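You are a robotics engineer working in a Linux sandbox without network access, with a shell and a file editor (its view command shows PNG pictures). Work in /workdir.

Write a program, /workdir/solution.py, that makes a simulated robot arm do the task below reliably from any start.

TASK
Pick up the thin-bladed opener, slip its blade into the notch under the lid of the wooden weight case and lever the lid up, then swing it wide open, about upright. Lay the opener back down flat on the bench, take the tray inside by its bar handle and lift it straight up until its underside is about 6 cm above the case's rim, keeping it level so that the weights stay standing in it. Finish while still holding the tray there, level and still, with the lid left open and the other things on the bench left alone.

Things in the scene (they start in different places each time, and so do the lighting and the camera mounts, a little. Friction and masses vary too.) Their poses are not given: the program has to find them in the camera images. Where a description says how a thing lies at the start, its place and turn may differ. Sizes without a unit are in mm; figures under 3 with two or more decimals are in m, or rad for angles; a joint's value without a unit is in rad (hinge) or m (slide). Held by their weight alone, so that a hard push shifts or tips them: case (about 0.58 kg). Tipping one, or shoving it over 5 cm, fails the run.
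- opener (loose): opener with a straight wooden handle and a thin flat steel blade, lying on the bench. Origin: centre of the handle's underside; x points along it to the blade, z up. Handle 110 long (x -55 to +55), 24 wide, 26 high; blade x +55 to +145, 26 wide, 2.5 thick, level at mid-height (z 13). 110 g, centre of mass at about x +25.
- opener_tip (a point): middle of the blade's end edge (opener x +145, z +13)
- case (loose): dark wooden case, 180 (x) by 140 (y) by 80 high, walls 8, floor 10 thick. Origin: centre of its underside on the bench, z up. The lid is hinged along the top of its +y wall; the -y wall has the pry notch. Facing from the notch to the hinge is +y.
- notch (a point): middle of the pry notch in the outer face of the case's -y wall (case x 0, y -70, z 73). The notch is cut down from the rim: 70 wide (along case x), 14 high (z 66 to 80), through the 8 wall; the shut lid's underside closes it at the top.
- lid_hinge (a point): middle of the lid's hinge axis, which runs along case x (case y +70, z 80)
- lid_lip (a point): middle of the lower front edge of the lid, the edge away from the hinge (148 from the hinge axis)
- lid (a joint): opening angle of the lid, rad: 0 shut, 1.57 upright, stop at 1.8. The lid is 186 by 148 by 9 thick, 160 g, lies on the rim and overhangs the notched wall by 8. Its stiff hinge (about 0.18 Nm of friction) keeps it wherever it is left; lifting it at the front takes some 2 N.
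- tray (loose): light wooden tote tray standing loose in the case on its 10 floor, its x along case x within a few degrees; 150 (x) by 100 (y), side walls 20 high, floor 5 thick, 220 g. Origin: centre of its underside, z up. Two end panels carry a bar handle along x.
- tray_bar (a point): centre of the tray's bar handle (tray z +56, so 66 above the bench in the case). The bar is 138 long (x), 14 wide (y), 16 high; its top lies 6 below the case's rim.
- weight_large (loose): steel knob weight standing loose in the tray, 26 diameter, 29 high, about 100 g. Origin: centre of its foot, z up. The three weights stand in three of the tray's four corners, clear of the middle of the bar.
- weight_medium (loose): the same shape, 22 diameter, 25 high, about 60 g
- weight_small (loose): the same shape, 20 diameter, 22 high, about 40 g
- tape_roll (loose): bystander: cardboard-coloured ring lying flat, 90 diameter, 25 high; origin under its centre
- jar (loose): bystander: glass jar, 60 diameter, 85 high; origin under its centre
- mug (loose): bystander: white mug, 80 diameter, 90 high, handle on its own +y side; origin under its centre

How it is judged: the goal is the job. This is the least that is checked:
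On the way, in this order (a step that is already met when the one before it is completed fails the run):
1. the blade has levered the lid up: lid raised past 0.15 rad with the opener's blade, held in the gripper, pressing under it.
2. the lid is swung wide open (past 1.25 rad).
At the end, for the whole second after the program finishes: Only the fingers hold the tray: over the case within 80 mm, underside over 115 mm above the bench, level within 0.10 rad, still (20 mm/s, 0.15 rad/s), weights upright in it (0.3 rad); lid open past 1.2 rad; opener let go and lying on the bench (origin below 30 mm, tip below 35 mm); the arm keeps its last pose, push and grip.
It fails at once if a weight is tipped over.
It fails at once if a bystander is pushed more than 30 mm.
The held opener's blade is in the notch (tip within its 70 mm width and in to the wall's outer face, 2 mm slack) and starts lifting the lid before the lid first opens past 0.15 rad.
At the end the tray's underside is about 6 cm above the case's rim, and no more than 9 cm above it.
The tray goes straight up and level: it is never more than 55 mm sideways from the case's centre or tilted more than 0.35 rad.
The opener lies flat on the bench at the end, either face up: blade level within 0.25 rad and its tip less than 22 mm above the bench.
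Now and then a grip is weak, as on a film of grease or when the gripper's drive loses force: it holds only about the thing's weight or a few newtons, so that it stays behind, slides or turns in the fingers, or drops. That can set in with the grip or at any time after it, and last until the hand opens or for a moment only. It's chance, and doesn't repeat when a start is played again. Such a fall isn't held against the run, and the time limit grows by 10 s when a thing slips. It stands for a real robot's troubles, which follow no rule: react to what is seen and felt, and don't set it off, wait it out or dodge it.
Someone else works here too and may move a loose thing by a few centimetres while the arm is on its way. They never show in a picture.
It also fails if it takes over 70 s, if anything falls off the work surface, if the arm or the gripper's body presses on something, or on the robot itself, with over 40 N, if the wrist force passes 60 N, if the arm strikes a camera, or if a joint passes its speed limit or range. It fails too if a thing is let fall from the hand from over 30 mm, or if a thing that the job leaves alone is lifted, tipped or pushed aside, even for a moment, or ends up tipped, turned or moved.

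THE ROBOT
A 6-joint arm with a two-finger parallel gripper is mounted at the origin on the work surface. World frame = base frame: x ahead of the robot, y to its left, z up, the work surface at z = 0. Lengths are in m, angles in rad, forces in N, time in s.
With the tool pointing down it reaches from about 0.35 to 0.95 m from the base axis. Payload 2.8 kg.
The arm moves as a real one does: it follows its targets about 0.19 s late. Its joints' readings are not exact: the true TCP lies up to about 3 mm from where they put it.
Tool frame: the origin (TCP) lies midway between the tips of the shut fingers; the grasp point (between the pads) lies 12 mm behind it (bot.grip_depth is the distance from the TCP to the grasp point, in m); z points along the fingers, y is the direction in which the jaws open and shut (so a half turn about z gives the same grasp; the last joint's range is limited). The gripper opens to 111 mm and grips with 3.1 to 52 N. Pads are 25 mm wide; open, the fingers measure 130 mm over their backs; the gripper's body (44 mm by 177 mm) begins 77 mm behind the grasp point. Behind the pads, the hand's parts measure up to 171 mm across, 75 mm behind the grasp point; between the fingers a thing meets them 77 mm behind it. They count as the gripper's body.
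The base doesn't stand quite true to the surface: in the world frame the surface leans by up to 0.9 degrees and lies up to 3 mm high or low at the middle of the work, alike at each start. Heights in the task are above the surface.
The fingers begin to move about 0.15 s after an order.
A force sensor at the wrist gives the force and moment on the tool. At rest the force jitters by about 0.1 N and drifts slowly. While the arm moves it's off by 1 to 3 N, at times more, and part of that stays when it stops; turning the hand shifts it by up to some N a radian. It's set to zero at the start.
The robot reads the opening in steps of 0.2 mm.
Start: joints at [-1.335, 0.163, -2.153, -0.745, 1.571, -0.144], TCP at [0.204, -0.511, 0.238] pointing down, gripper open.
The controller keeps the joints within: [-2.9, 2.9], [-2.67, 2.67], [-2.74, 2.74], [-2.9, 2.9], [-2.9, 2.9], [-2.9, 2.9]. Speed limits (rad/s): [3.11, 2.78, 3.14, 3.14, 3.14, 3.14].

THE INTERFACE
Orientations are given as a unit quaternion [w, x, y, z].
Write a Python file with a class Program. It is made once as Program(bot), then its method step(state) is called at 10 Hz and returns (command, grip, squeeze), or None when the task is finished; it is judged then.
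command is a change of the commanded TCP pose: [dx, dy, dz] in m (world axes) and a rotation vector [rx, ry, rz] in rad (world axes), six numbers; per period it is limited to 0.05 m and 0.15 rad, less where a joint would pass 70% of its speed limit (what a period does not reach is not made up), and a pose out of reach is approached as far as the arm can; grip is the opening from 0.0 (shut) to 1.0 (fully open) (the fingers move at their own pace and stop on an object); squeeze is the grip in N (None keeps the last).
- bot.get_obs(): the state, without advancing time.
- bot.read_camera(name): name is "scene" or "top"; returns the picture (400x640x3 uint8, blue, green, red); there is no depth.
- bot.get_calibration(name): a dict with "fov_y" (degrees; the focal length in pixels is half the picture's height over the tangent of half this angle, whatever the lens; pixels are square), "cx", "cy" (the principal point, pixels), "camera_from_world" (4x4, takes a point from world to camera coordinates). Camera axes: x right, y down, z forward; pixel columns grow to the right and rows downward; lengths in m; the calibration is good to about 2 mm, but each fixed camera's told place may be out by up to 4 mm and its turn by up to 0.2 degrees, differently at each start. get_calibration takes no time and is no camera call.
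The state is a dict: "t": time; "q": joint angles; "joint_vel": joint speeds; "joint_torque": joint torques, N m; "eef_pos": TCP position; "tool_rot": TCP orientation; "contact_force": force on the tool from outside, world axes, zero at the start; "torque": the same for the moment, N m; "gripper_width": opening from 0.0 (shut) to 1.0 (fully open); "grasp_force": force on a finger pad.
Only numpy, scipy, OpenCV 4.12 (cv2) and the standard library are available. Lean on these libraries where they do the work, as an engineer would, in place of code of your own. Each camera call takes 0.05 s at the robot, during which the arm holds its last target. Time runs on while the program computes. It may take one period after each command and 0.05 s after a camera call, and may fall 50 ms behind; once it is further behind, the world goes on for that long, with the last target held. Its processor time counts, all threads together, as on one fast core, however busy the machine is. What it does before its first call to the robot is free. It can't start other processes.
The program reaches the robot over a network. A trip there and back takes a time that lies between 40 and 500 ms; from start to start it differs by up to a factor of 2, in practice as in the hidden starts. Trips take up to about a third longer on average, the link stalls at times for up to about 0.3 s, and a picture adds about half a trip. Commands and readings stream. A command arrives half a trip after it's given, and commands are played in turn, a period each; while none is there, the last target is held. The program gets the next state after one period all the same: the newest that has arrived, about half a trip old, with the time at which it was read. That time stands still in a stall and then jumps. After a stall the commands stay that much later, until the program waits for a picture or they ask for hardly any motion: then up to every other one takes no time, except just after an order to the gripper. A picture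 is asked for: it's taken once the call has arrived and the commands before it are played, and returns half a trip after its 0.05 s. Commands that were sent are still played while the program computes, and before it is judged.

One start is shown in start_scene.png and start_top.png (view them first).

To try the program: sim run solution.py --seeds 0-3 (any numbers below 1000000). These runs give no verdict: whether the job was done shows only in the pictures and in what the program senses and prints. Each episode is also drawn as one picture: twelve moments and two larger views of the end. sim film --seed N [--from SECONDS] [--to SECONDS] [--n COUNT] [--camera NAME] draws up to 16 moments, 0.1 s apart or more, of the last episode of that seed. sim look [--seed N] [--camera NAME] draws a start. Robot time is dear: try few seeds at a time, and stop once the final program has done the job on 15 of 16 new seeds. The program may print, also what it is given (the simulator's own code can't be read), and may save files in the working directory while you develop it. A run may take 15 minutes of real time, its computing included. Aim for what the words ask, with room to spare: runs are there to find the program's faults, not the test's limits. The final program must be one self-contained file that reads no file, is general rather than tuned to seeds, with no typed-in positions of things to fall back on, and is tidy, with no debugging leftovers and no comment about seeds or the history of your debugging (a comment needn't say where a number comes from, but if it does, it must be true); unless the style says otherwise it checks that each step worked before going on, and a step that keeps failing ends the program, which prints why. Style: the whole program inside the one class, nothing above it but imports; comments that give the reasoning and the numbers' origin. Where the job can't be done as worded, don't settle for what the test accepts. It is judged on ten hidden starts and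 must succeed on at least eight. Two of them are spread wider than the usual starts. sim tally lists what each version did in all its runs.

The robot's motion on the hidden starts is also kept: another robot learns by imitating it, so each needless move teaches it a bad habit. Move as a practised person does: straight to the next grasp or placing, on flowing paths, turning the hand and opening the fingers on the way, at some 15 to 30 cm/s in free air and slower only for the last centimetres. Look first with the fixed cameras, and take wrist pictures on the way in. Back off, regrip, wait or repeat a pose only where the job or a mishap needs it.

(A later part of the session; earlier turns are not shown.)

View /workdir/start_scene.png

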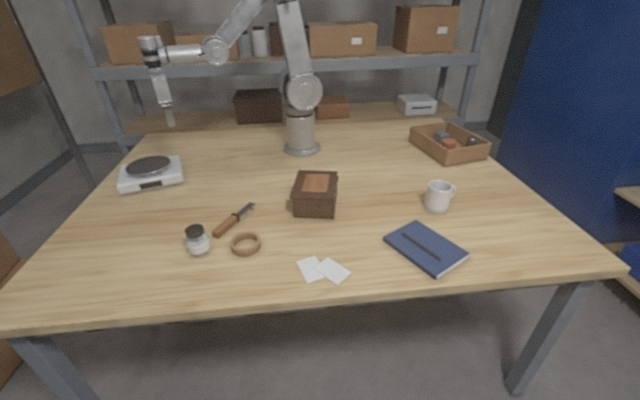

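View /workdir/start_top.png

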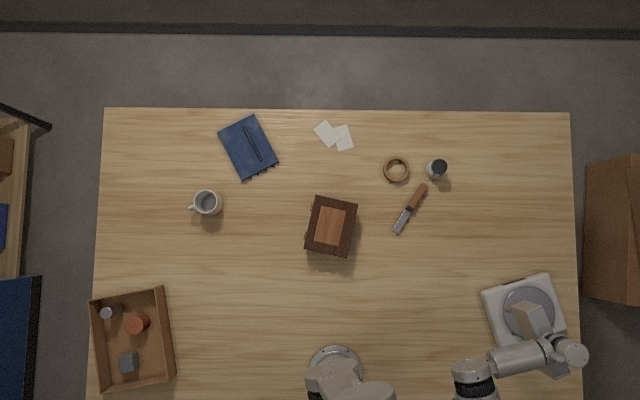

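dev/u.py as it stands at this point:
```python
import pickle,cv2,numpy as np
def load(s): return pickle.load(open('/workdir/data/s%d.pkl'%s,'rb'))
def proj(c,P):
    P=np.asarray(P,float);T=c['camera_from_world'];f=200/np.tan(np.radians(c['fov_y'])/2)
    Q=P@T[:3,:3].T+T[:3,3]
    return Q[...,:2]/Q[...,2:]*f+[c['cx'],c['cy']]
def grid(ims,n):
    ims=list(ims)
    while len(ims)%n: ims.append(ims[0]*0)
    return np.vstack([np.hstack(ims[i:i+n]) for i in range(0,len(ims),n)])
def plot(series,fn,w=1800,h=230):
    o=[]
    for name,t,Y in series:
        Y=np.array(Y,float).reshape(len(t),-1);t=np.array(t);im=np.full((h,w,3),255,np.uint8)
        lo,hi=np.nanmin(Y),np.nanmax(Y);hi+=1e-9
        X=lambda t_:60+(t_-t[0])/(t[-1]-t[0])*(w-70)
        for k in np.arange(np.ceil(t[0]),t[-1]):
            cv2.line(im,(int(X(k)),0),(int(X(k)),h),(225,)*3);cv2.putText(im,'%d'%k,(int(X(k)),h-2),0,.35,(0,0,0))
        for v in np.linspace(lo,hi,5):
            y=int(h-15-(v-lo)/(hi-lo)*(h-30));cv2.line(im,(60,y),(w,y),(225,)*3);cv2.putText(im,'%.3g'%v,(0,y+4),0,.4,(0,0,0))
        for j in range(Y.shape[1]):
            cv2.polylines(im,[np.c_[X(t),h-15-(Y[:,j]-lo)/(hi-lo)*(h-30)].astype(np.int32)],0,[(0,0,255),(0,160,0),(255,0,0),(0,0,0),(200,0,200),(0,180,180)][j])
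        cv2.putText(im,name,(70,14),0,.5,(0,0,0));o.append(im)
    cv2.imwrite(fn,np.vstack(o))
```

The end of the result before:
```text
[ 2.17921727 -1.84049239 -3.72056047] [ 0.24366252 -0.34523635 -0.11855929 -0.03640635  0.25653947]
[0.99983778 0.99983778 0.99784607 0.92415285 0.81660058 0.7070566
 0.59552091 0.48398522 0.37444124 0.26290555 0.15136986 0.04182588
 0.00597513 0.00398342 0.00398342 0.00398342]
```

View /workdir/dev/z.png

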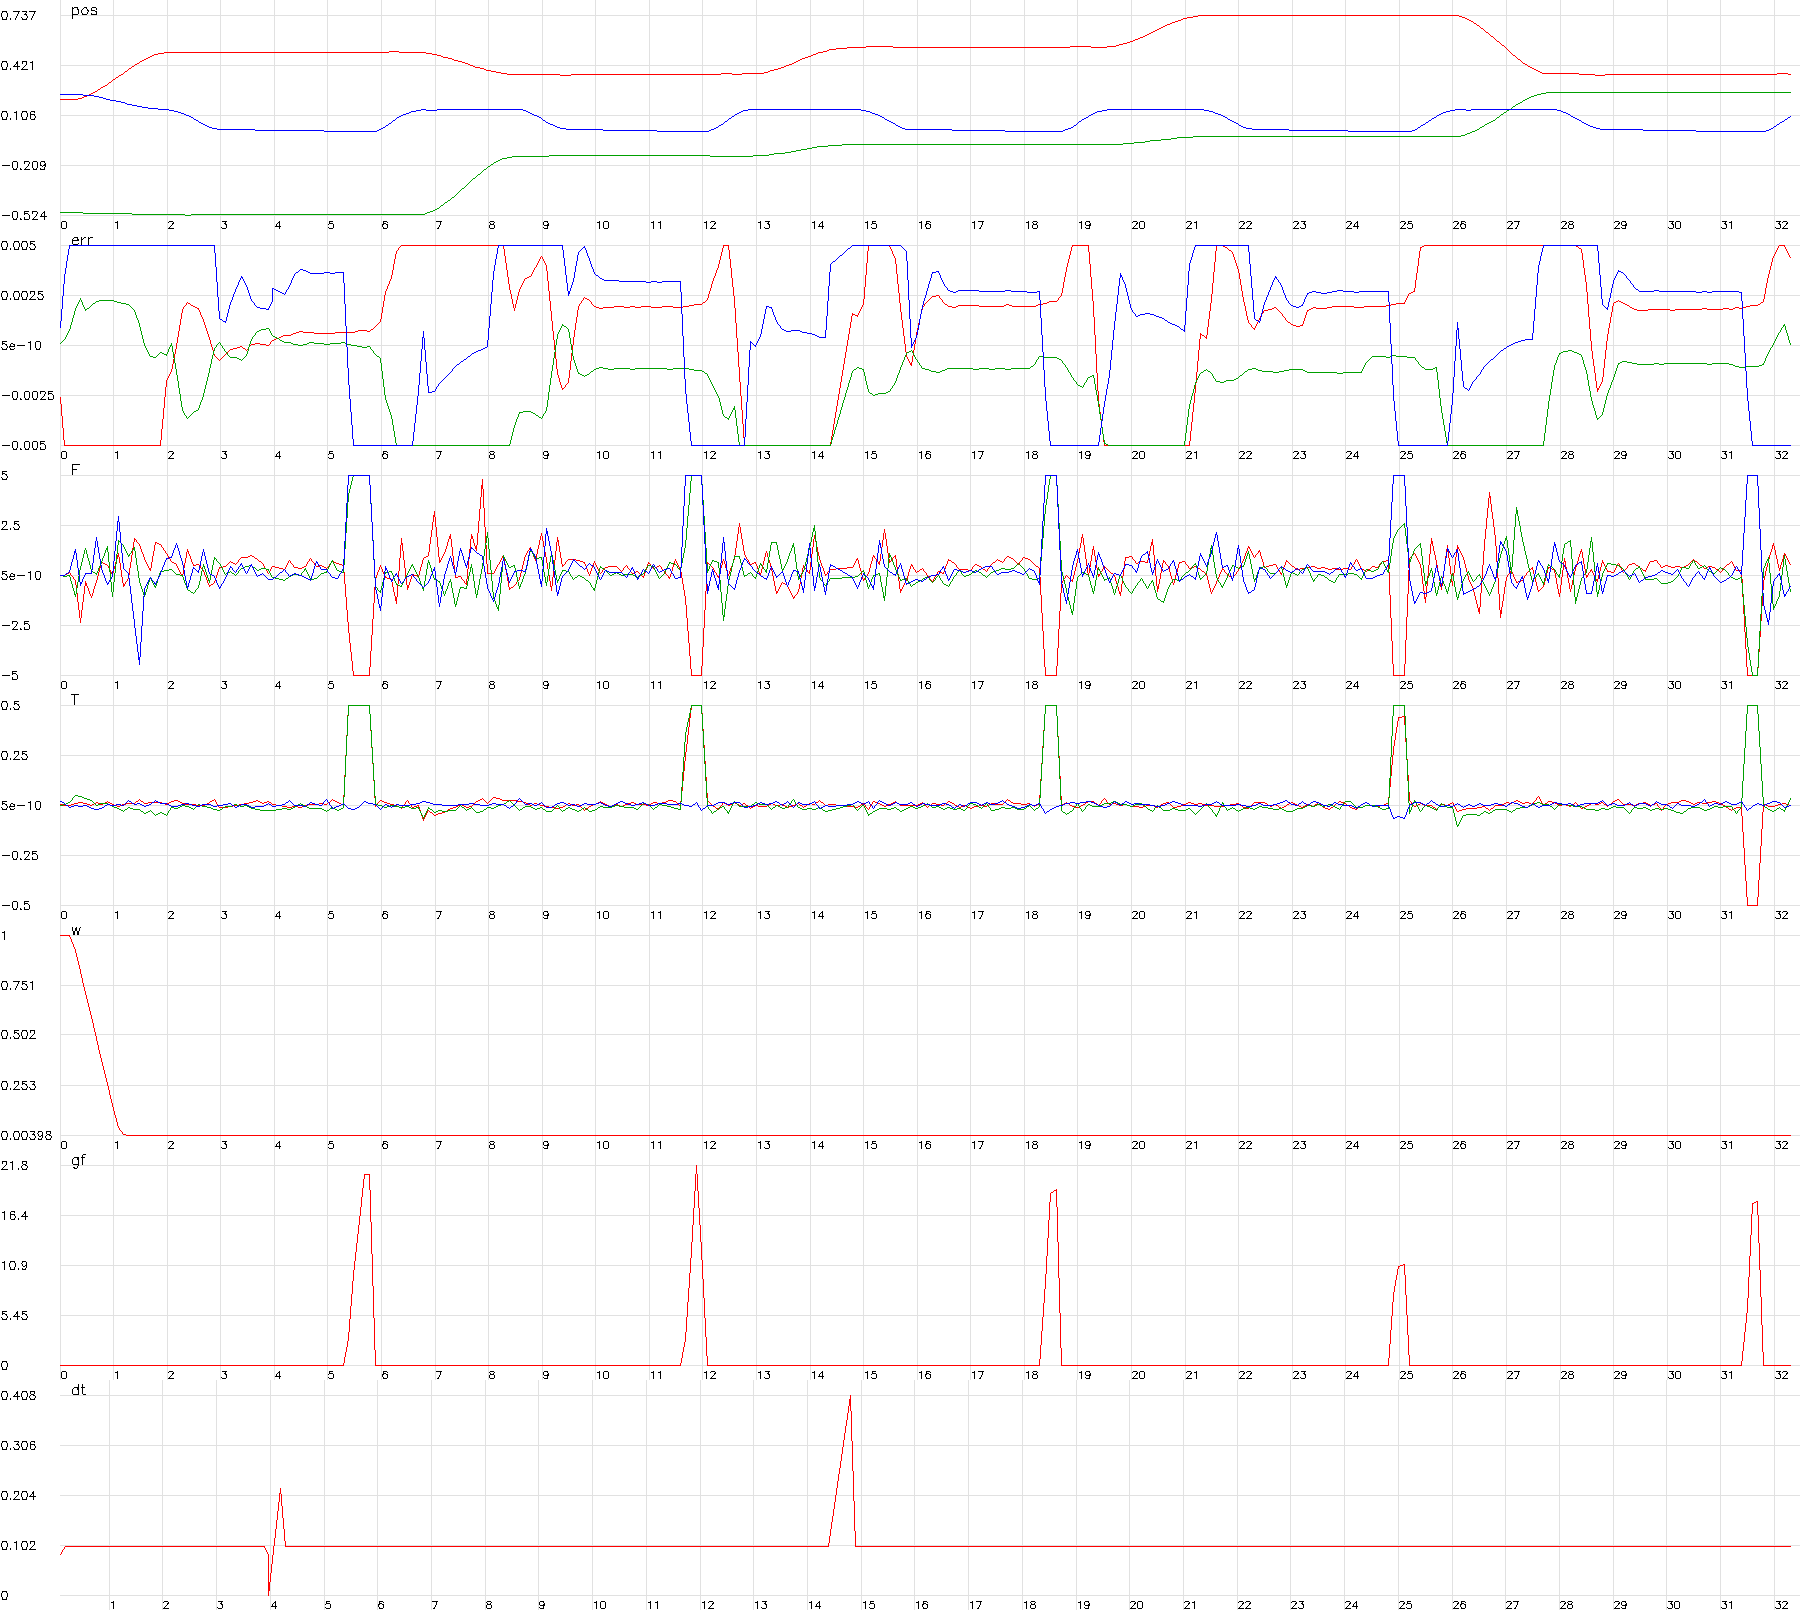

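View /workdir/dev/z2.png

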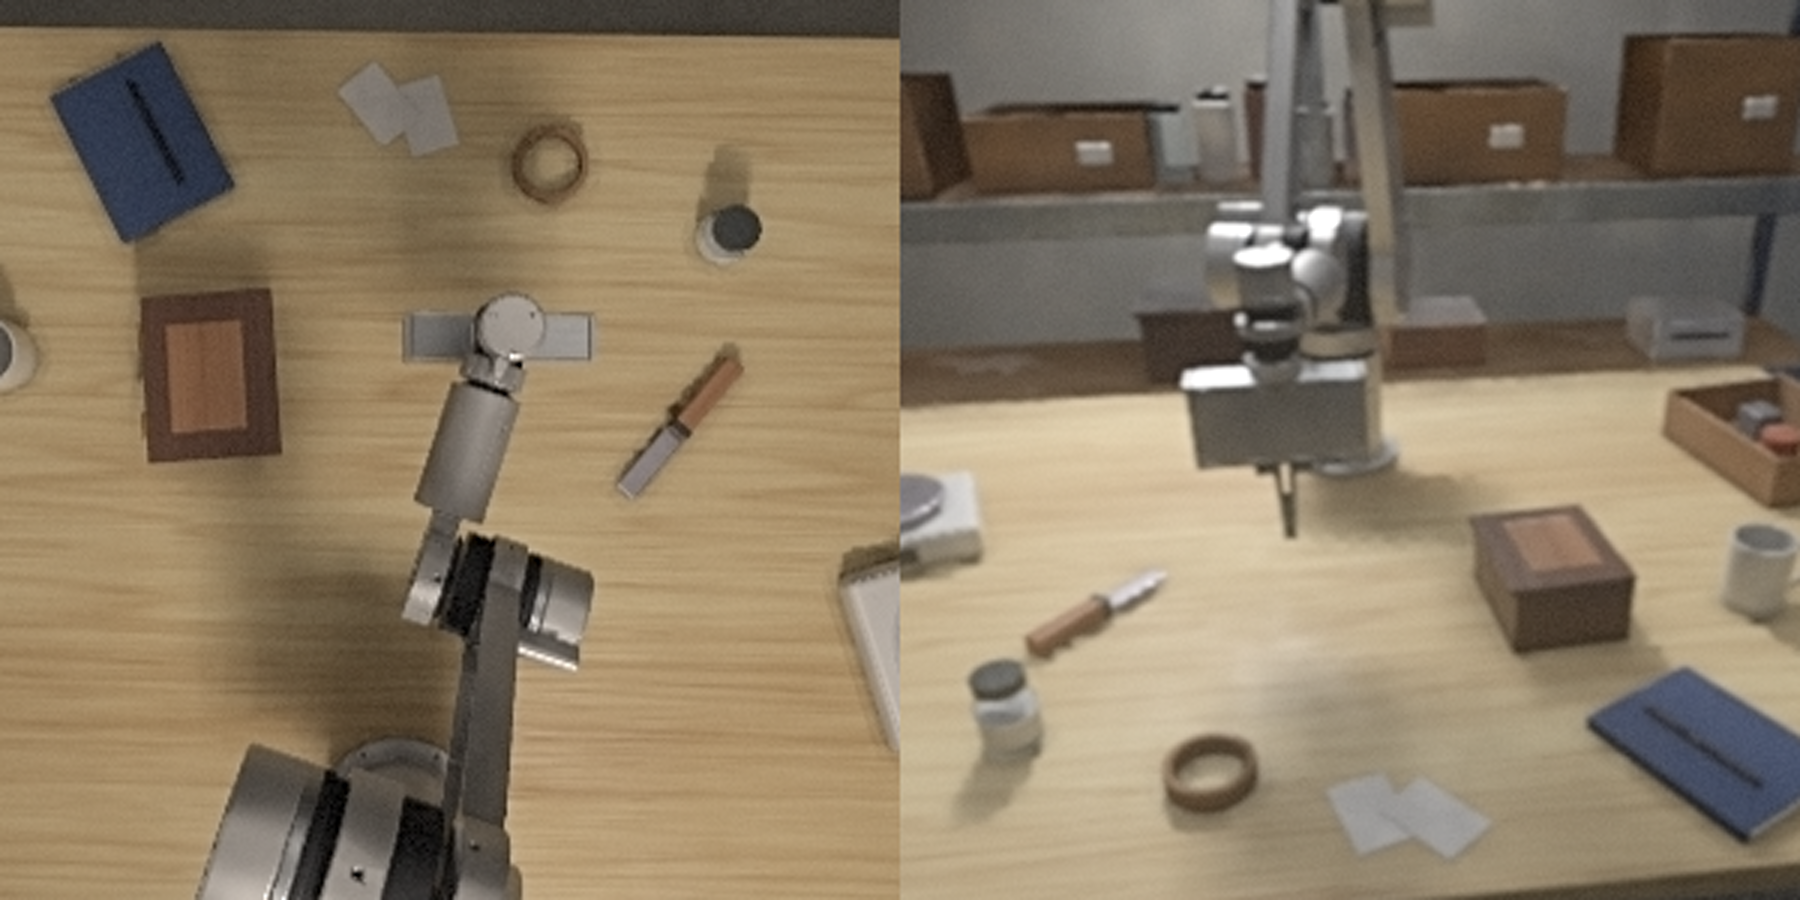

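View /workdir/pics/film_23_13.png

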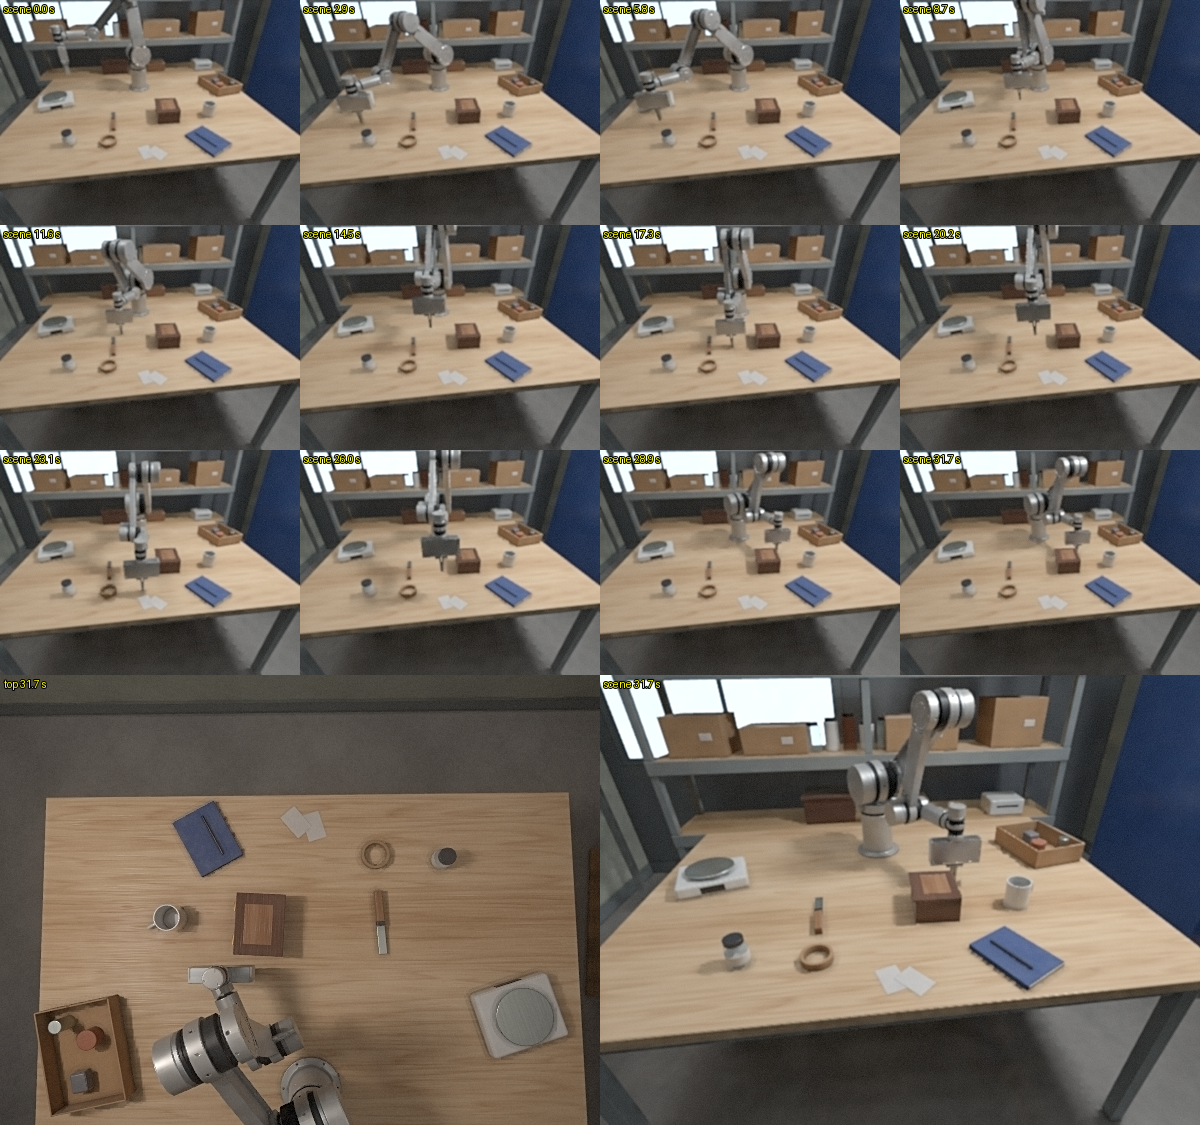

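```bash
cd /workdir; cat > solution.py <<'E'
import itertools
from types import SimpleNamespace

import cv2
import numpy as np
from scipy.optimize import least_squares
from scipy.spatial.transform import Rotation


class Program:
    DT = 0.1
    JAW = 0.111
    BENCH = (0.0022, -0.0018, -0.0037)
    RED, GREY = 0, 1
    HINGE = np.array([0.0, 0.070, 0.080])
    TIP = np.array([0.145, 0.0, 0.013])
    HOLD = np.array([0.022, 0.0, 0.007])
    CORNERS = np.array(list(itertools.product((-1, 1), repeat=3)), float)

    class Failed(Exception):
        pass

    def __init__(self, bot):
        self.bot = bot
        z0, sx, sy = self.BENCH
        self.world_from_bench = self.frame([0, 0, z0, 0, -sx, sy])
        self.shift = {"top": np.zeros(3), "scene": np.zeros(3)}
        self.state = bot.get_obs()
        self.target = self.hand_pose()
        self.opening, self.squeeze = self.JAW, 50.0
        self.script = self.job()

    def step(self, state):
        self.state = state
        try:
            pose = next(self.script)
        except StopIteration:
            return None
        except self.Failed as why:
            print("Stopped:", why)
            return None
        old, new = (self.world_from_bench @ self.frame(p) for p in (self.target, pose))
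        self.target = np.array(pose, float)
        turn = Rotation.from_matrix(new[:3, :3] @ old[:3, :3].T).as_rotvec()
        return np.r_[new[:3, 3] - old[:3, 3], turn], self.opening / self.JAW, self.squeeze

    # geometry
    @staticmethod
    def frame(pose):
        pose = np.asarray(pose, float)
        out = np.zeros(pose.shape[:-1] + (4, 4))
        out[..., :3, :3] = Rotation.from_euler("ZYX", pose[..., 3:6]).as_matrix()
        out[..., :3, 3], out[..., 3, 3] = pose[..., :3], 1
        return out

    @staticmethod
    def pose_of(frame):
        return np.r_[frame[:3, 3], Rotation.from_matrix(frame[:3, :3]).as_euler("ZYX")]

    @staticmethod
    def apply(frame, points):
        return np.asarray(points) @ np.swapaxes(frame[..., :3, :3], -1, -2) + (
            frame[:3, 3] if frame.ndim == 2 else frame[:, None, :3, 3])

    def hand_pose(self):
        tool = np.eye(4)
        rot = Rotation.from_quat(self.state["tool_rot"], scalar_first=True)
        tool[:3, :3] = rot.as_matrix() * [1, -1, -1]
        tool[:3, 3] = self.state["eef_pos"]
        return self.pose_of(np.linalg.solve(self.world_from_bench, tool))

    def width(self):
        return self.state["gripper_width"] * self.JAW

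    # motion
    def move(self, *legs, guard=None):
        """legs: (pose, speed, blend)"""
        knots = [self.target] + [np.array(leg[0], float) for leg in legs]
        scale = np.array([1, 1, 1, 0.2, 0.2, 0.2])
        size = [np.linalg.norm((b - a) * scale) + 1e-9 for a, b in zip(knots, knots[1:])]
        points, speeds = [knots[0][None]], [[0.0]]
        u = np.linspace(0, 1, 21)[1:, None]
        for i, (_, speed, blend) in enumerate(legs):
            start, corner = points[-1][-1], knots[i + 1]
            last = i == len(legs) - 1
            left = np.linalg.norm((corner - start) * scale)
            enter = corner if last else corner + (knots[i] - corner) * min(blend, left) / size[i]
            points.append(start + u * (enter - start))
            speeds.append(np.full(20, speed))
            if not last:
                leave = corner + (knots[i + 2] - corner) * min(blend / size[i + 1], 0.5)
                points.append((1 - u) ** 2 * enter + 2 * u * (1 - u) * corner + u ** 2 * leave)
                speeds.append(np.linspace(speed, legs[i + 1][1], 20))
        points, v = np.vstack(points), np.concatenate(speeds)
        keep = np.r_[True, np.linalg.norm(np.diff(points, axis=0) * scale, axis=1) > 1e-8]
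        points, v = points[keep], v[keep]
        if len(points) < 3:
            return True
        steps = np.diff(points, axis=0) * scale
        ds = np.linalg.norm(steps, axis=1)
        accel = 0.7
        bend = np.linalg.norm(np.diff(steps / ds[:, None], axis=0), axis=1) * 2 / (ds[1:] + ds[:-1])
        v[1:-1] = np.minimum(v[1:-1], np.sqrt(1.5 * accel / (bend + 1e-9)))
        v[-1] = 0
        s = np.r_[0, np.cumsum(ds)]
        v = np.sqrt((v ** 2 + 2 * accel * np.abs(s[:, None] - s)).min(axis=1))
        t = np.r_[0, np.cumsum(2 * ds / (v[1:] + v[:-1]))]
        for now in np.linspace(0, t[-1], int(np.ceil(t[-1] / self.DT)) + 1)[1:]:
            yield np.array([np.interp(now, t, column) for column in points.T])
            if guard and guard():
                return False
        return True

    def wait(self, seconds):
        for _ in range(round(seconds / self.DT)):
            yield self.target

    # vision
    def box(self, frame, x, y, z, colour=None):
        span = np.array([x, y, z]) / 1000
        centred = frame.copy()
        centred[:3, 3] = self.apply(frame, span.mean(axis=1))
        return SimpleNamespace(frame=centred, half=(span[:, 1] - span[:, 0]) / 2, colour=colour)

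    def lid_frame(self, case):
        return self.frame(case) @ self.frame([*self.HINGE, 0, 0, -case[6]])

    def case_boxes(self, case):
        return [self.box(self.frame(case), (-90, 90), (-70, 70), (0, 80), self.RED),
                self.box(self.lid_frame(case), (-93, 93), (-148, 0), (0, 9), self.RED)]

    def opener_boxes(self, pose):
        f = self.frame(pose)
        return [self.box(f, (-55, 45), (-12, 12), (0, 26), self.RED),
                self.box(f, (45, 55), (-12, 12), (0, 26), self.GREY),
                self.box(f, (55, 145), (-13, 13), (11.75, 14.25), self.GREY)]

    def robot_boxes(self):
        pose = self.hand_pose()
        hand, gap = self.frame(pose), self.width() * 500
        wrist = self.apply(hand, [0, 0, 0.30])
        arm = self.frame([*wrist, np.arctan2(-wrist[1], -wrist[0]), 0, 0])
        return [self.box(hand, (-18, 18), (gap - 3, gap + 16), (-4, 90)),
                self.box(hand, (-18, 18), (-gap - 16, 3 - gap), (-4, 90)),
                self.box(hand, (-28, 28), (-95, 95), (82, 190)),
                self.box(arm, (-40, 170), (-45, 45), (-110, 60)),
                self.box(arm, (150, 500), (-80, 100), (-50, 60))]

    @staticmethod
    def project(view, points):
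        q = points @ view.P[:, :3].T + view.P[:, 3]
        return q[..., :2] / q[..., 2:]

    @staticmethod
    def sample(image, pixels):
        return cv2.remap(image, pixels.astype(np.float32), None, cv2.INTER_LINEAR,
                         borderMode=cv2.BORDER_REPLICATE)

    def aim(self, view):
        cal = view.cal
        f = 200 / np.tan(np.radians(cal["fov_y"]) / 2)
        pose = cal["camera_from_world"] @ self.world_from_bench @ self.frame([*self.shift[view.name], 0, 0, 0])
        view.P = np.array([[f, 0, cal["cx"]], [0, f, cal["cy"]], [0, 0, 1]]) @ pose[:3]
        view.eye = np.linalg.inv(pose)[:3, 3]

    def cover(self, view, boxes):
        mask = np.zeros((400, 640), np.uint8)
        for b in boxes:
            corners = self.project(view, self.apply(b.frame, self.CORNERS * b.half))
            cv2.fillConvexPoly(mask, cv2.convexHull(np.int32(np.round(corners))), 1)
        return mask

    def look(self, name):
        image = self.bot.read_camera(name)
        self.state = self.bot.get_obs()
        view = SimpleNamespace(name=name, cal=self.bot.get_calibration(name))
        self.aim(view)
        b, g, r = cv2.split(cv2.log(cv2.GaussianBlur(image.astype(np.float32), (0, 0), 0.7) + 4))
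        bench = self.project(view, self.grid(np.linspace(0.3, 0.8, 20), np.linspace(-0.5, 0.5, 30), [0]))
        view.maps = []
        for ratio, unit in ((r - g, 0.16), (b - (r + g) / 2, 0.3)):
            view.maps.append((ratio - float(np.median(self.sample(ratio, bench[None])))) / unit)
        view.light = g
        view.hidden = self.cover(view, self.robot_boxes())
        return view

    @staticmethod
    def grid(*axes):
        return np.stack(np.meshgrid(*axes, indexing="ij"), -1).reshape(-1, len(axes))

    def match(self, views, poses, probes, hidden=()):
        frames, score = self.frame(poses), 0
        for view in views:
            mask = (view.hidden | self.cover(view, hidden)) > 0
            for points, colour, weight in probes:
                evidence = np.where(mask, np.float32(0.3), np.clip(view.maps[colour], 0, 1))
                pixels = self.project(view, self.apply(frames, points))
                score = score + weight * self.sample(evidence, pixels).mean(axis=1)
        return score / len(views)

    def crosses(self, eye, points, box, margin):
        """Share of the way from the eye to each point at which the ray enters the box; inf if it misses."""
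        back = np.linalg.inv(box.frame)
        start = self.apply(back, eye)
        ray = self.apply(back, points) - start + 1e-12
        ends = np.stack([(-box.half - margin - start) / ray, (box.half + margin - start) / ray])
        enter, leave = ends.min(axis=0).max(axis=1), ends.max(axis=0).min(axis=1)
        return np.where(enter < leave, enter, np.inf)

    def edges(self, view, boxes, others, reach):
        found = []
        offsets = np.arange(-reach - 1, reach + 1.01, 0.5)
        for index, box in enumerate(boxes):
            eye = self.apply(np.linalg.inv(box.frame), view.eye)
            local, along = [], []
            for axis, sb, sc in itertools.product(range(3), (-1, 1), (-1, 1)):
                b, c = (axis + 1) % 3, (axis + 2) % 3
                n = int(box.half[axis] / 0.004)
                if n < 2 or (sb * eye[b] > box.half[b]) == (sc * eye[c] > box.half[c]):
                    continue
                line = np.zeros((n, 3))
                line[:, axis] = np.linspace(-1, 1, n) * (box.half[axis] - 0.005)
                line[:, b], line[:, c] = sb * box.half[b], sc * box.half[c]
                local.append(line)
                along.append(np.tile(np.eye(3)[axis] * 0.001, (n, 1)))
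            local, along = np.vstack(local), np.vstack(along)
            points = self.apply(box.frame, local)
            pixels = self.project(view, points)
            tangent = self.project(view, self.apply(box.frame, local + along)) - pixels
            normal = tangent[:, ::-1] * [1, -1] / np.linalg.norm(tangent, axis=1, keepdims=True)
            normal *= np.sign(np.sum(normal * (pixels - self.project(view, box.frame[:3, 3])), axis=1))[:, None]
            clear = self.sample(view.hidden, pixels[None])[0] == 0
            for other in [*boxes, *others]:
                if other is not box:
                    alike = other.colour == box.colour
                    clear &= self.crosses(view.eye, points, other, 0.002 * alike) > (9 if alike else 0.995)
            profile = self.sample(view.maps[box.colour], pixels[:, None] + offsets[:, None] * normal[:, None])
            drop = profile[:, :-4] - profile[:, 4:]
            peak = np.argmax(drop * (1 - 0.3 * (offsets[2:-2] / reach) ** 2), axis=1)
            near = np.maximum(drop, 0) ** 2 * (np.abs(np.arange(drop.shape[1]) - peak[:, None]) <= 3)
            offset = near @ offsets[2:-2] / (near.sum(axis=1) + 1e-9)
            strength = drop[np.arange(len(peak)), peak]
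            found.append(SimpleNamespace(
                view=view, index=index, local=local[clear], normal=normal[clear],
                pixels=(pixels + offset[:, None] * normal)[clear],
                weight=np.clip(strength[clear] / 0.3 - 0.5, 0, 1)))
        return found

    def fit(self, views, model, guess, spread, others=()):
        guess, spread = np.array(guess, float), np.array(spread, float)
        free = spread > 0

        def pose(x):
            out = guess.copy()
            out[free] += x[:-len(views)] * spread[free]
            return out

        def misses(x):
            boxes = model(pose(x))
            grow = dict(zip((v.name for v in views), x[-len(views):] * 0.3))
            return np.concatenate([
                np.sum((self.project(e.view, self.apply(boxes[e.index].frame, e.local)) - e.pixels) * e.normal, axis=1)
                + grow[e.view.name] for e in edges])

        x = np.zeros(free.sum() + len(views))
        for reach in (4, 2.5, 2):
            edges = [e for view in views for e in self.edges(view, model(pose(x)), others, reach)]
            weight = np.concatenate([e.weight for e in edges])
            base = misses(x)
            slope = np.column_stack([(misses(x + d) - base) / 0.01 for d in np.eye(len(x)) * 0.01])
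            dx = least_squares(lambda d: np.r_[weight * (base + slope @ d), 0.5 * (x + d)], 0 * x,
                               lambda d: np.vstack([weight[:, None] * slope, 0.5 * np.eye(len(x))]),
                               loss="cauchy", f_scale=reach / 4, max_nfev=10).x
            x = x + dx
        self.dbg = (edges, x)
        agree = weight * (np.abs(base + slope @ dx) < 1)
        return pose(x), agree.sum() / max(len(agree), 20)

    def find_case(self, views):
        top = views[0]
        red = cv2.morphologyEx(np.uint8(top.maps[self.RED] > 0.45), cv2.MORPH_OPEN, np.ones((11, 11), np.uint8))
        best = None
        for outline in cv2.findContours(red, cv2.RETR_EXTERNAL, cv2.CHAIN_APPROX_NONE)[0]:
            centre, size, angle = cv2.minAreaRect(np.float32(self.lift(top, outline[:, 0], 0.089)[:, :2]))
            error = abs(max(size) - 0.186) + abs(min(size) - 0.148)
            if error < 0.06 and (best is None or error < best[0]):
                best = error, centre, np.radians(angle + 90 * (size[0] < size[1]))
        if best is None:
            raise self.Failed("the case is not to be seen")
        fits = []
        for yaw in (best[2], best[2] + np.pi):
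            yaw = self.wrap(yaw)
            centre = np.array(best[1]) + 0.004 * np.array([-np.sin(yaw), np.cos(yaw)])
            fits.append([*centre, 0, yaw, 0, 0, 0])
        guess = min(fits, key=lambda f: abs(f[3]))
        spread = [0.01, 0.01, 0, 0.1, 0, 0, 0]
        a, qa = self.fit(views[:1], self.case_boxes, guess, spread)
        b, qb = self.fit(views[1:], self.case_boxes, a, spread)
        self.dbg2 = (a, b, qa, qb)
        case = a.copy()
        case[:2] += (b - a)[:2] * [0.3, 0.55]
        for view, seen in zip(views, (a, b)):
            self.shift[view.name] += (seen - case)[:3]
            self.aim(view)
        return case

    @staticmethod
    def wrap(angle):
        return (angle + np.pi) % (2 * np.pi) - np.pi

    @staticmethod
    def lift(view, pixels, height):
        rays = np.c_[pixels, np.ones(len(pixels))] @ np.linalg.inv(view.P[:, :3]).T
        return view.eye + rays * (height - view.eye[2]) / rays[:, 2:]

    def opener_probes(self):
        handle = self.grid(np.linspace(-0.05, 0.04, 6), [0], [0.013])
        blade = self.grid(np.linspace(0.06, 0.138, 6), [0], [0.013])
        beside = np.vstack([self.grid([-0.04, 0, 0.035], [-0.034, 0.034], [0.013]), [[-0.078, 0, 0.013], [0.07, 0, 0.013]]])
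        around = np.vstack([self.grid([0.08, 0.13], [-0.03, 0.03], [0.013]), [[0.16, 0, 0.013], [0.025, 0, 0.013]]])
        return [(handle, self.RED, 0.55), (blade, self.GREY, 0.45), (beside, self.RED, -0.4), (around, self.GREY, -0.3)]

    def find_opener(self, views, case):
        top, boxes = views[0], self.case_boxes(case)
        red = (top.maps[self.RED] > 0.5) & ((top.hidden | self.cover(top, boxes)) == 0)
        spots = self.lift(top, np.argwhere(red[::2, ::2])[:, ::-1] * 2, 0.02)
        spots = spots[(np.hypot(spots[:, 0], spots[:, 1]) < 0.95) & (spots[:, 0] > 0.25) & (np.abs(spots[:, 1]) < 0.6)]
        index = self.grid(np.arange(len(spots)), np.arange(48))[:30000]
        poses = np.zeros((len(index), 6))
        poses[:, :2], poses[:, 3] = spots[index[:, 0], :2], index[:, 1] * np.pi / 24
        score = self.match([top], poses, self.opener_probes())
        pose, quality = self.fit(views, self.opener_boxes, poses[score.argmax()], [0.01, 0.01, 0, 0.1, 0, 0], boxes)
        self.dbg3 = (len(spots), score.max(), quality)
        return pose

    def job(self):
        views = [self.look("top"), self.look("scene")]
        case = self.find_case(views)
        opener = self.find_opener(views, case)
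        hold = self.frame([*self.HOLD, np.pi, 0, 0])
        up = np.array([0, 0, 1.0, 0, 0, 0])
        grasp = self.pose_of(self.frame(opener) @ hold)
        self.opening = 0.06
        yield from self.move((grasp + 0.13 * up, 0.3, 0.06), (grasp + 0.05 * up, 0.2, 0))
        views = [self.look("scene"), self.look("top")]
        yield from self.move((grasp + 0.015 * up, 0.15, 0.005), (grasp, 0.05, 0))
        self.opening = 0
        yield from self.wait(0.8)

        def at(y, z, pitch=0):
            f = self.frame(case) @ self.frame([0, y, z, np.pi / 2, -pitch, 0]) @ self.frame([*-self.TIP, 0, 0, 0])
            return self.pose_of(f @ hold)
        ready = at(-0.12, 0.073)
        a, b = grasp.copy(), ready.copy()
        a[2] = b[2] = 0.12
        yield from self.move((a, 0.25, 0.06), (b, 0.3, 0.04), (ready, 0.15, 0))
        views = [self.look("scene"), self.look("top")]
        print(self.hand_pose() - self.target)
        yield from self.move((at(-0.085, 0.073), 0.1, 0.005), (at(-0.05, 0.073), 0.05, 0))
        views = [self.look("scene"), self.look("top")]
        r = 0.12
        yield from self.move(*[(at(0.07 - r * np.cos(t), 0.079 + r * np.sin(t), min(0.2, 0.6 * t)), 0.07 if t < 0.3 else 0.15, 0.005)
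                               for t in np.linspace(0.05, 1.74, 18)])
        yield from self.wait(0.2)
        views = [self.look("scene"), self.look("top")]
        a = grasp + 0.13 * up
        yield from self.move((at(-0.03, 0.19, 0.1), 0.25, 0.06), (a, 0.3, 0.06), (grasp + 0.015 * up, 0.2, 0.005))
        self.squeeze = 10
        yield from self.move((grasp + 0.001 * up, 0.04, 0))
        self.opening = 0.05
        views = [self.look("scene"), self.look("top")]
        yield from self.wait(0.1)
        self.squeeze = 50
        bar = lambda y, z, roll: self.pose_of(self.frame(case) @ self.frame([0, y, z, 0, 0, roll]))
        yield from self.move((a, 0.25, 0.06), (bar(-0.04, 0.125, 0.08), 0.3, 0))
        views = [self.look("scene"), self.look("top")]
        yield from self.move((bar(-0.008, 0.10, 0.08), 0.12, 0.02), (bar(-0.004, 0.061, 0.08), 0.06, 0))
        self.opening = 0
        yield from self.wait(0.8)
        yield from self.move((bar(-0.004, 0.08, 0.06), 0.05, 0.01), (bar(-0.004, 0.13, 0), 0.1, 0.01), (bar(-0.004, 0.191, 0), 0.12, 0))
        yield from self.wait(0.3)
        views = [self.look("scene"), self.look("top")]
E
cat > dev/off.py <<'E'
import sys;sys.path.insert(0,'/workdir')
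from u import *
from solution import Program
import time
np.set_printoptions(precision=4,suppress=True,linewidth=170)
class Bot:
    grip_depth=.0115
    def __init__(s,d): s.d=d;s.k=0
    def get_obs(s): return s.d['obs']
    def get_calibration(s,n): return s.d['cal'][n]
    def read_camera(s,n): return s.d['im'][n][s.k]
def draw(p,v,img,boxes,centre,half=55,k=4):
    c=np.int32(p.project(v,np.array(centre[:3])))-half
    im=cv2.warpAffine(img,np.array([[k,0,-c[0]*k],[0,k,-c[1]*k]],float),(2*half*k,)*2,flags=cv2.INTER_CUBIC)
    for b in boxes:
        q=(p.project(v,p.apply(b.frame,p.CORNERS*b.half))-c)*k
        cv2.polylines(im,[cv2.convexHull(np.int32(q*16))],1,(0,255,0) if b.colour is not None else (255,128,0),1,cv2.LINE_AA,4)
    return im
E
cd dev; cat > t1.py <<'E'
from off import *
o=[];D=[]
for s in range(20):
    d=load(s);b=Bot(d);r=[]
    for b.k in (0,1):
        p=Program(b);t=time.process_time();v=[p.look('top'),p.look('scene')];t1=time.process_time();c=p.find_case(v);t2=time.process_time();op=p.find_opener(v,c);t3=time.process_time()
        r.append(np.r_[c[:4],op[:4]])
    a,bb,qa,qb=p.dbg2
    oa=p.fit(v[:1],p.opener_boxes,op,[.01,.01,0,.1,0,0])[0];ob=p.fit(v[1:],p.opener_boxes,op,[.01,.01,0,.1,0,0])[0]
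    D.append(np.r_[(bb-a)[[0,1,3]],(ob-oa)[[0,1,3]],(r[0]-r[1])[[0,1,3,4,5,7]]]*1000)
    print(s,r[0][[0,1,3,4,5,7]],D[-1][:6].round(1),np.round([qa,qb,*p.dbg3],2),np.round([t1-t,t2-t1,t3-t2],3))
    if s<8:o+=[draw(p,w,d['im'][w.name][1],p.case_boxes(c)+p.opener_boxes(op),x,45,5) for w in v for x in (c,op)]
print(np.mean(D,0),np.std(D,0))
cv2.imwrite('z.png',grid(o[:16],4));cv2.imwrite('z2.png',grid(o[16:],4))
E
python3 t1.py
```

View /workdir/dev/z2.png

```text
0 [ 0.6342  0.0217 -0.3734  0.4703 -0.2958  2.6674] [-11.8  -0.3  -2.9  -6.1   0.4 -33.3] [  0.99   0.5  119.     0.88   0.72] [0.009 0.014 0.03 ]
1 [ 0.4581  0.2289  0.3568  0.5588 -0.1624  3.1771] [ 13.2  -9.7   0.9 -12.    1.1 -20.6] [  0.75   0.6  134.     0.92   0.69] [0.01  0.016 0.036]
2 [ 0.5629  0.0804 -0.1553  0.5318 -0.2651  2.5383] [ -1.8   1.6  -9.   -1.8   5.9 -20.6] [  0.99   0.93 130.     0.84   0.59] [0.011 0.016 0.034]
3 [ 0.588  -0.0134 -0.0251  0.6002 -0.3016  3.2002] [  3.    2.4 -17.2  -7.1  -1.2 -27.9] [ 0.93  0.92 86.    0.76  0.56] [0.012 0.015 0.028]
4 [ 0.494   0.2223  0.0848  0.4778 -0.3482  2.4359] [ -4.5   0.3  12.8   1.2  -2.3 -54.6] [ 0.99  0.5  90.    0.91  0.74] [0.01  0.015 0.027]
5 [ 0.5289  0.2439  0.074   0.5451 -0.2518  3.1057] [ -1.5  -1.2  -1.1 -10.3  -3.2  -2.5] [ 0.94  0.89 80.    0.89  0.62] [0.006 0.015 0.028]
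Traceback (most recent call last):
  File "/workdir/dev/t1.py", line 6, in <module>
    p=Program(b);t=time.process_time();v=[p.look('top'),p.look('scene')];t1=time.process_time();c=p.find_case(v);t2=time.process_time();op=p.find_opener(v,c);t3=time.process_time()
                                                                                                  ~~~~~~~~~~~^^^
  File "/workdir/solution.py", line 289, in find_case
    raise self.Failed("the case is not to be seen")
solution.Program.Failed: the case is not to be seen
```

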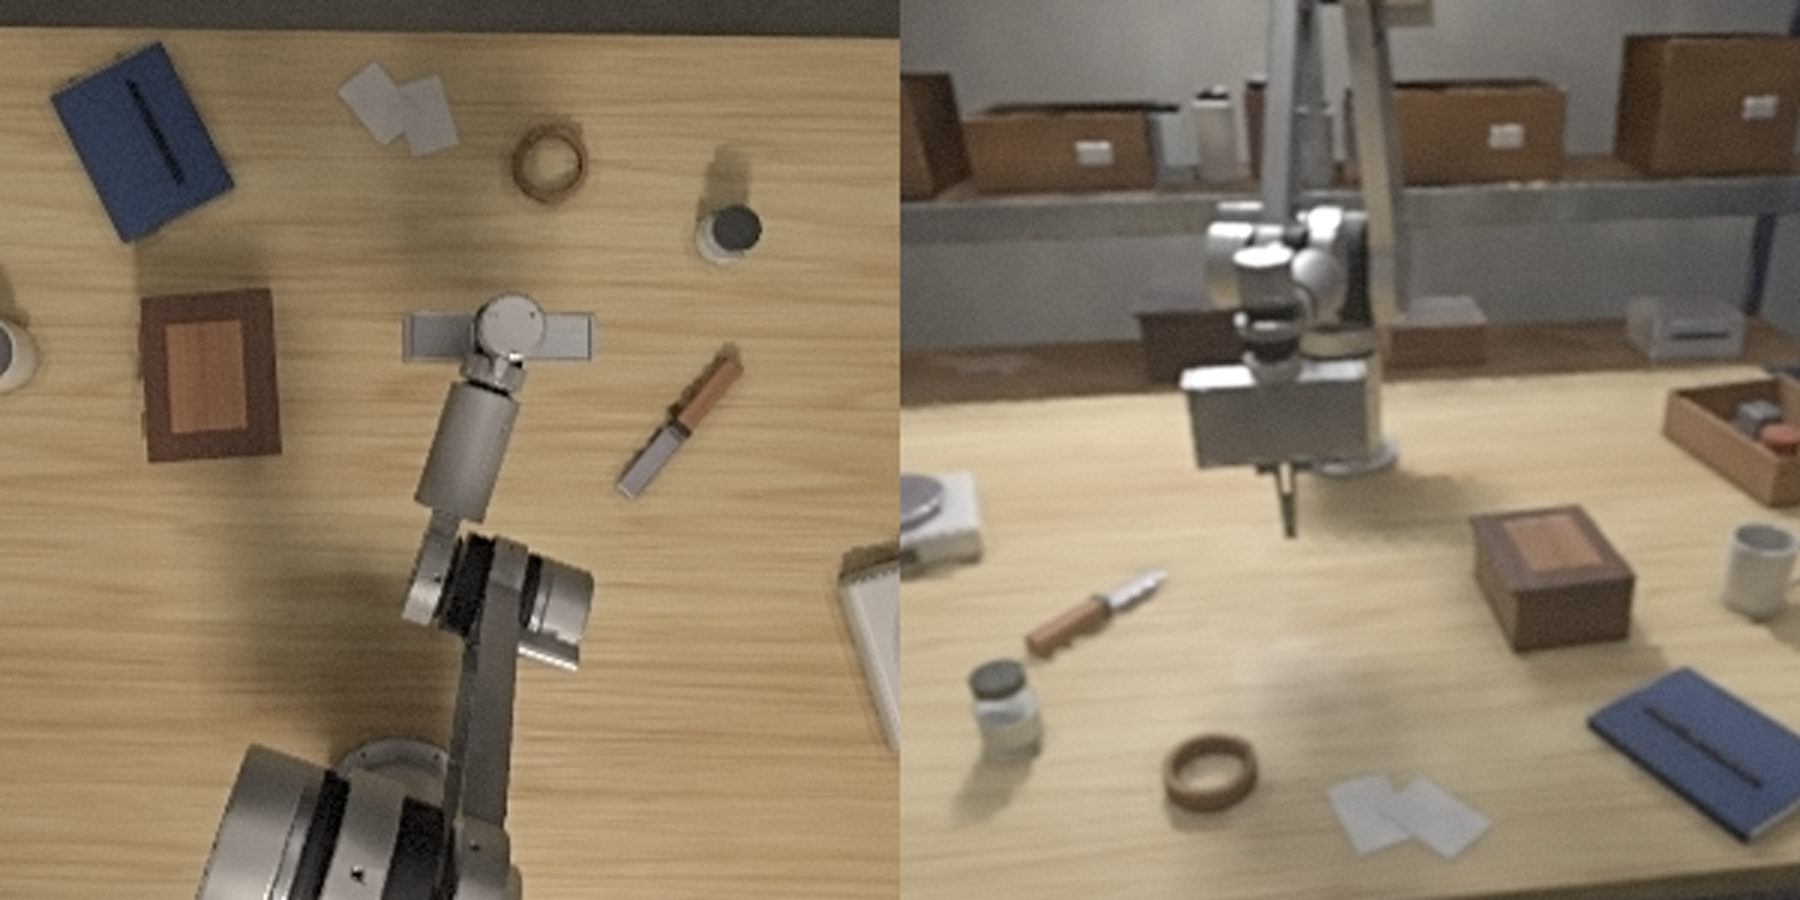

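```bash
cd /workdir/dev; python3 - <<'E'
from u import *
o=[]
for s in (0,1,4,6,10,13,14,17):
  d=load(s)
  for n,sl in (('top',np.s_[140:280,220:460]),('scene',np.s_[140:280,170:410])):
    a=cv2.GaussianBlur(d['im'][n][0].astype(np.float32),(0,0),0.7)[sl]
    m=np.median(a.reshape(-1,3),0);b,g,r=cv2.split(a)
    k=(m[2]-m[1])/(m[1]-m[0]);print(s,n,m,k)
    hue=((r-g)-k*(g-b))/m[1]
    yel=(g-b)/(m[1]-m[0])
    o+=[np.clip(128+x,0,255).astype(np.uint8) for x in (hue*500,(1-yel)*110,(1-g/m[1])*150)]
cv2.imwrite('z.png',cv2.resize(grid(o,6),None,fx=1.35,fy=1.35))
E
```

View /workdir/dev/z.png

```text
0 top [ 97.29648 127.77762 151.20297] 0.76851964
0 scene [132.19437 159.72919 175.97504] 0.5900111
1 top [ 98.21587 134.63504 156.58867] 0.60280424
1 scene [150.0509  184.81909 201.75803] 0.48719636
4 top [ 89.11182  120.323975 140.27243 ] 0.6391245
4 scene [136.68994 164.09467 177.67471] 0.49553674
6 top [ 90.89356 117.49162 143.4237 ] 0.9749614
6 scene [144.37378 171.05719 194.06248] 0.8621572
10 top [ 95.437614 123.9639   148.34258 ] 0.85460407
10 scene [145.41473 172.71056 191.77003] 0.69825625
13 top [ 91.261154 116.32921  142.1554  ] 1.030243
13 scene [138.2974  164.81348 187.41486] 0.85236496
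14 top [ 91.88309 119.31041 141.53806] 0.8104198
14 scene [137.60486 167.39986 186.88394] 0.6539381
17 top [ 94.12868 120.82799 141.62613] 0.77897674
17 scene [130.41994 159.25569 174.98697] 0.5455476
```

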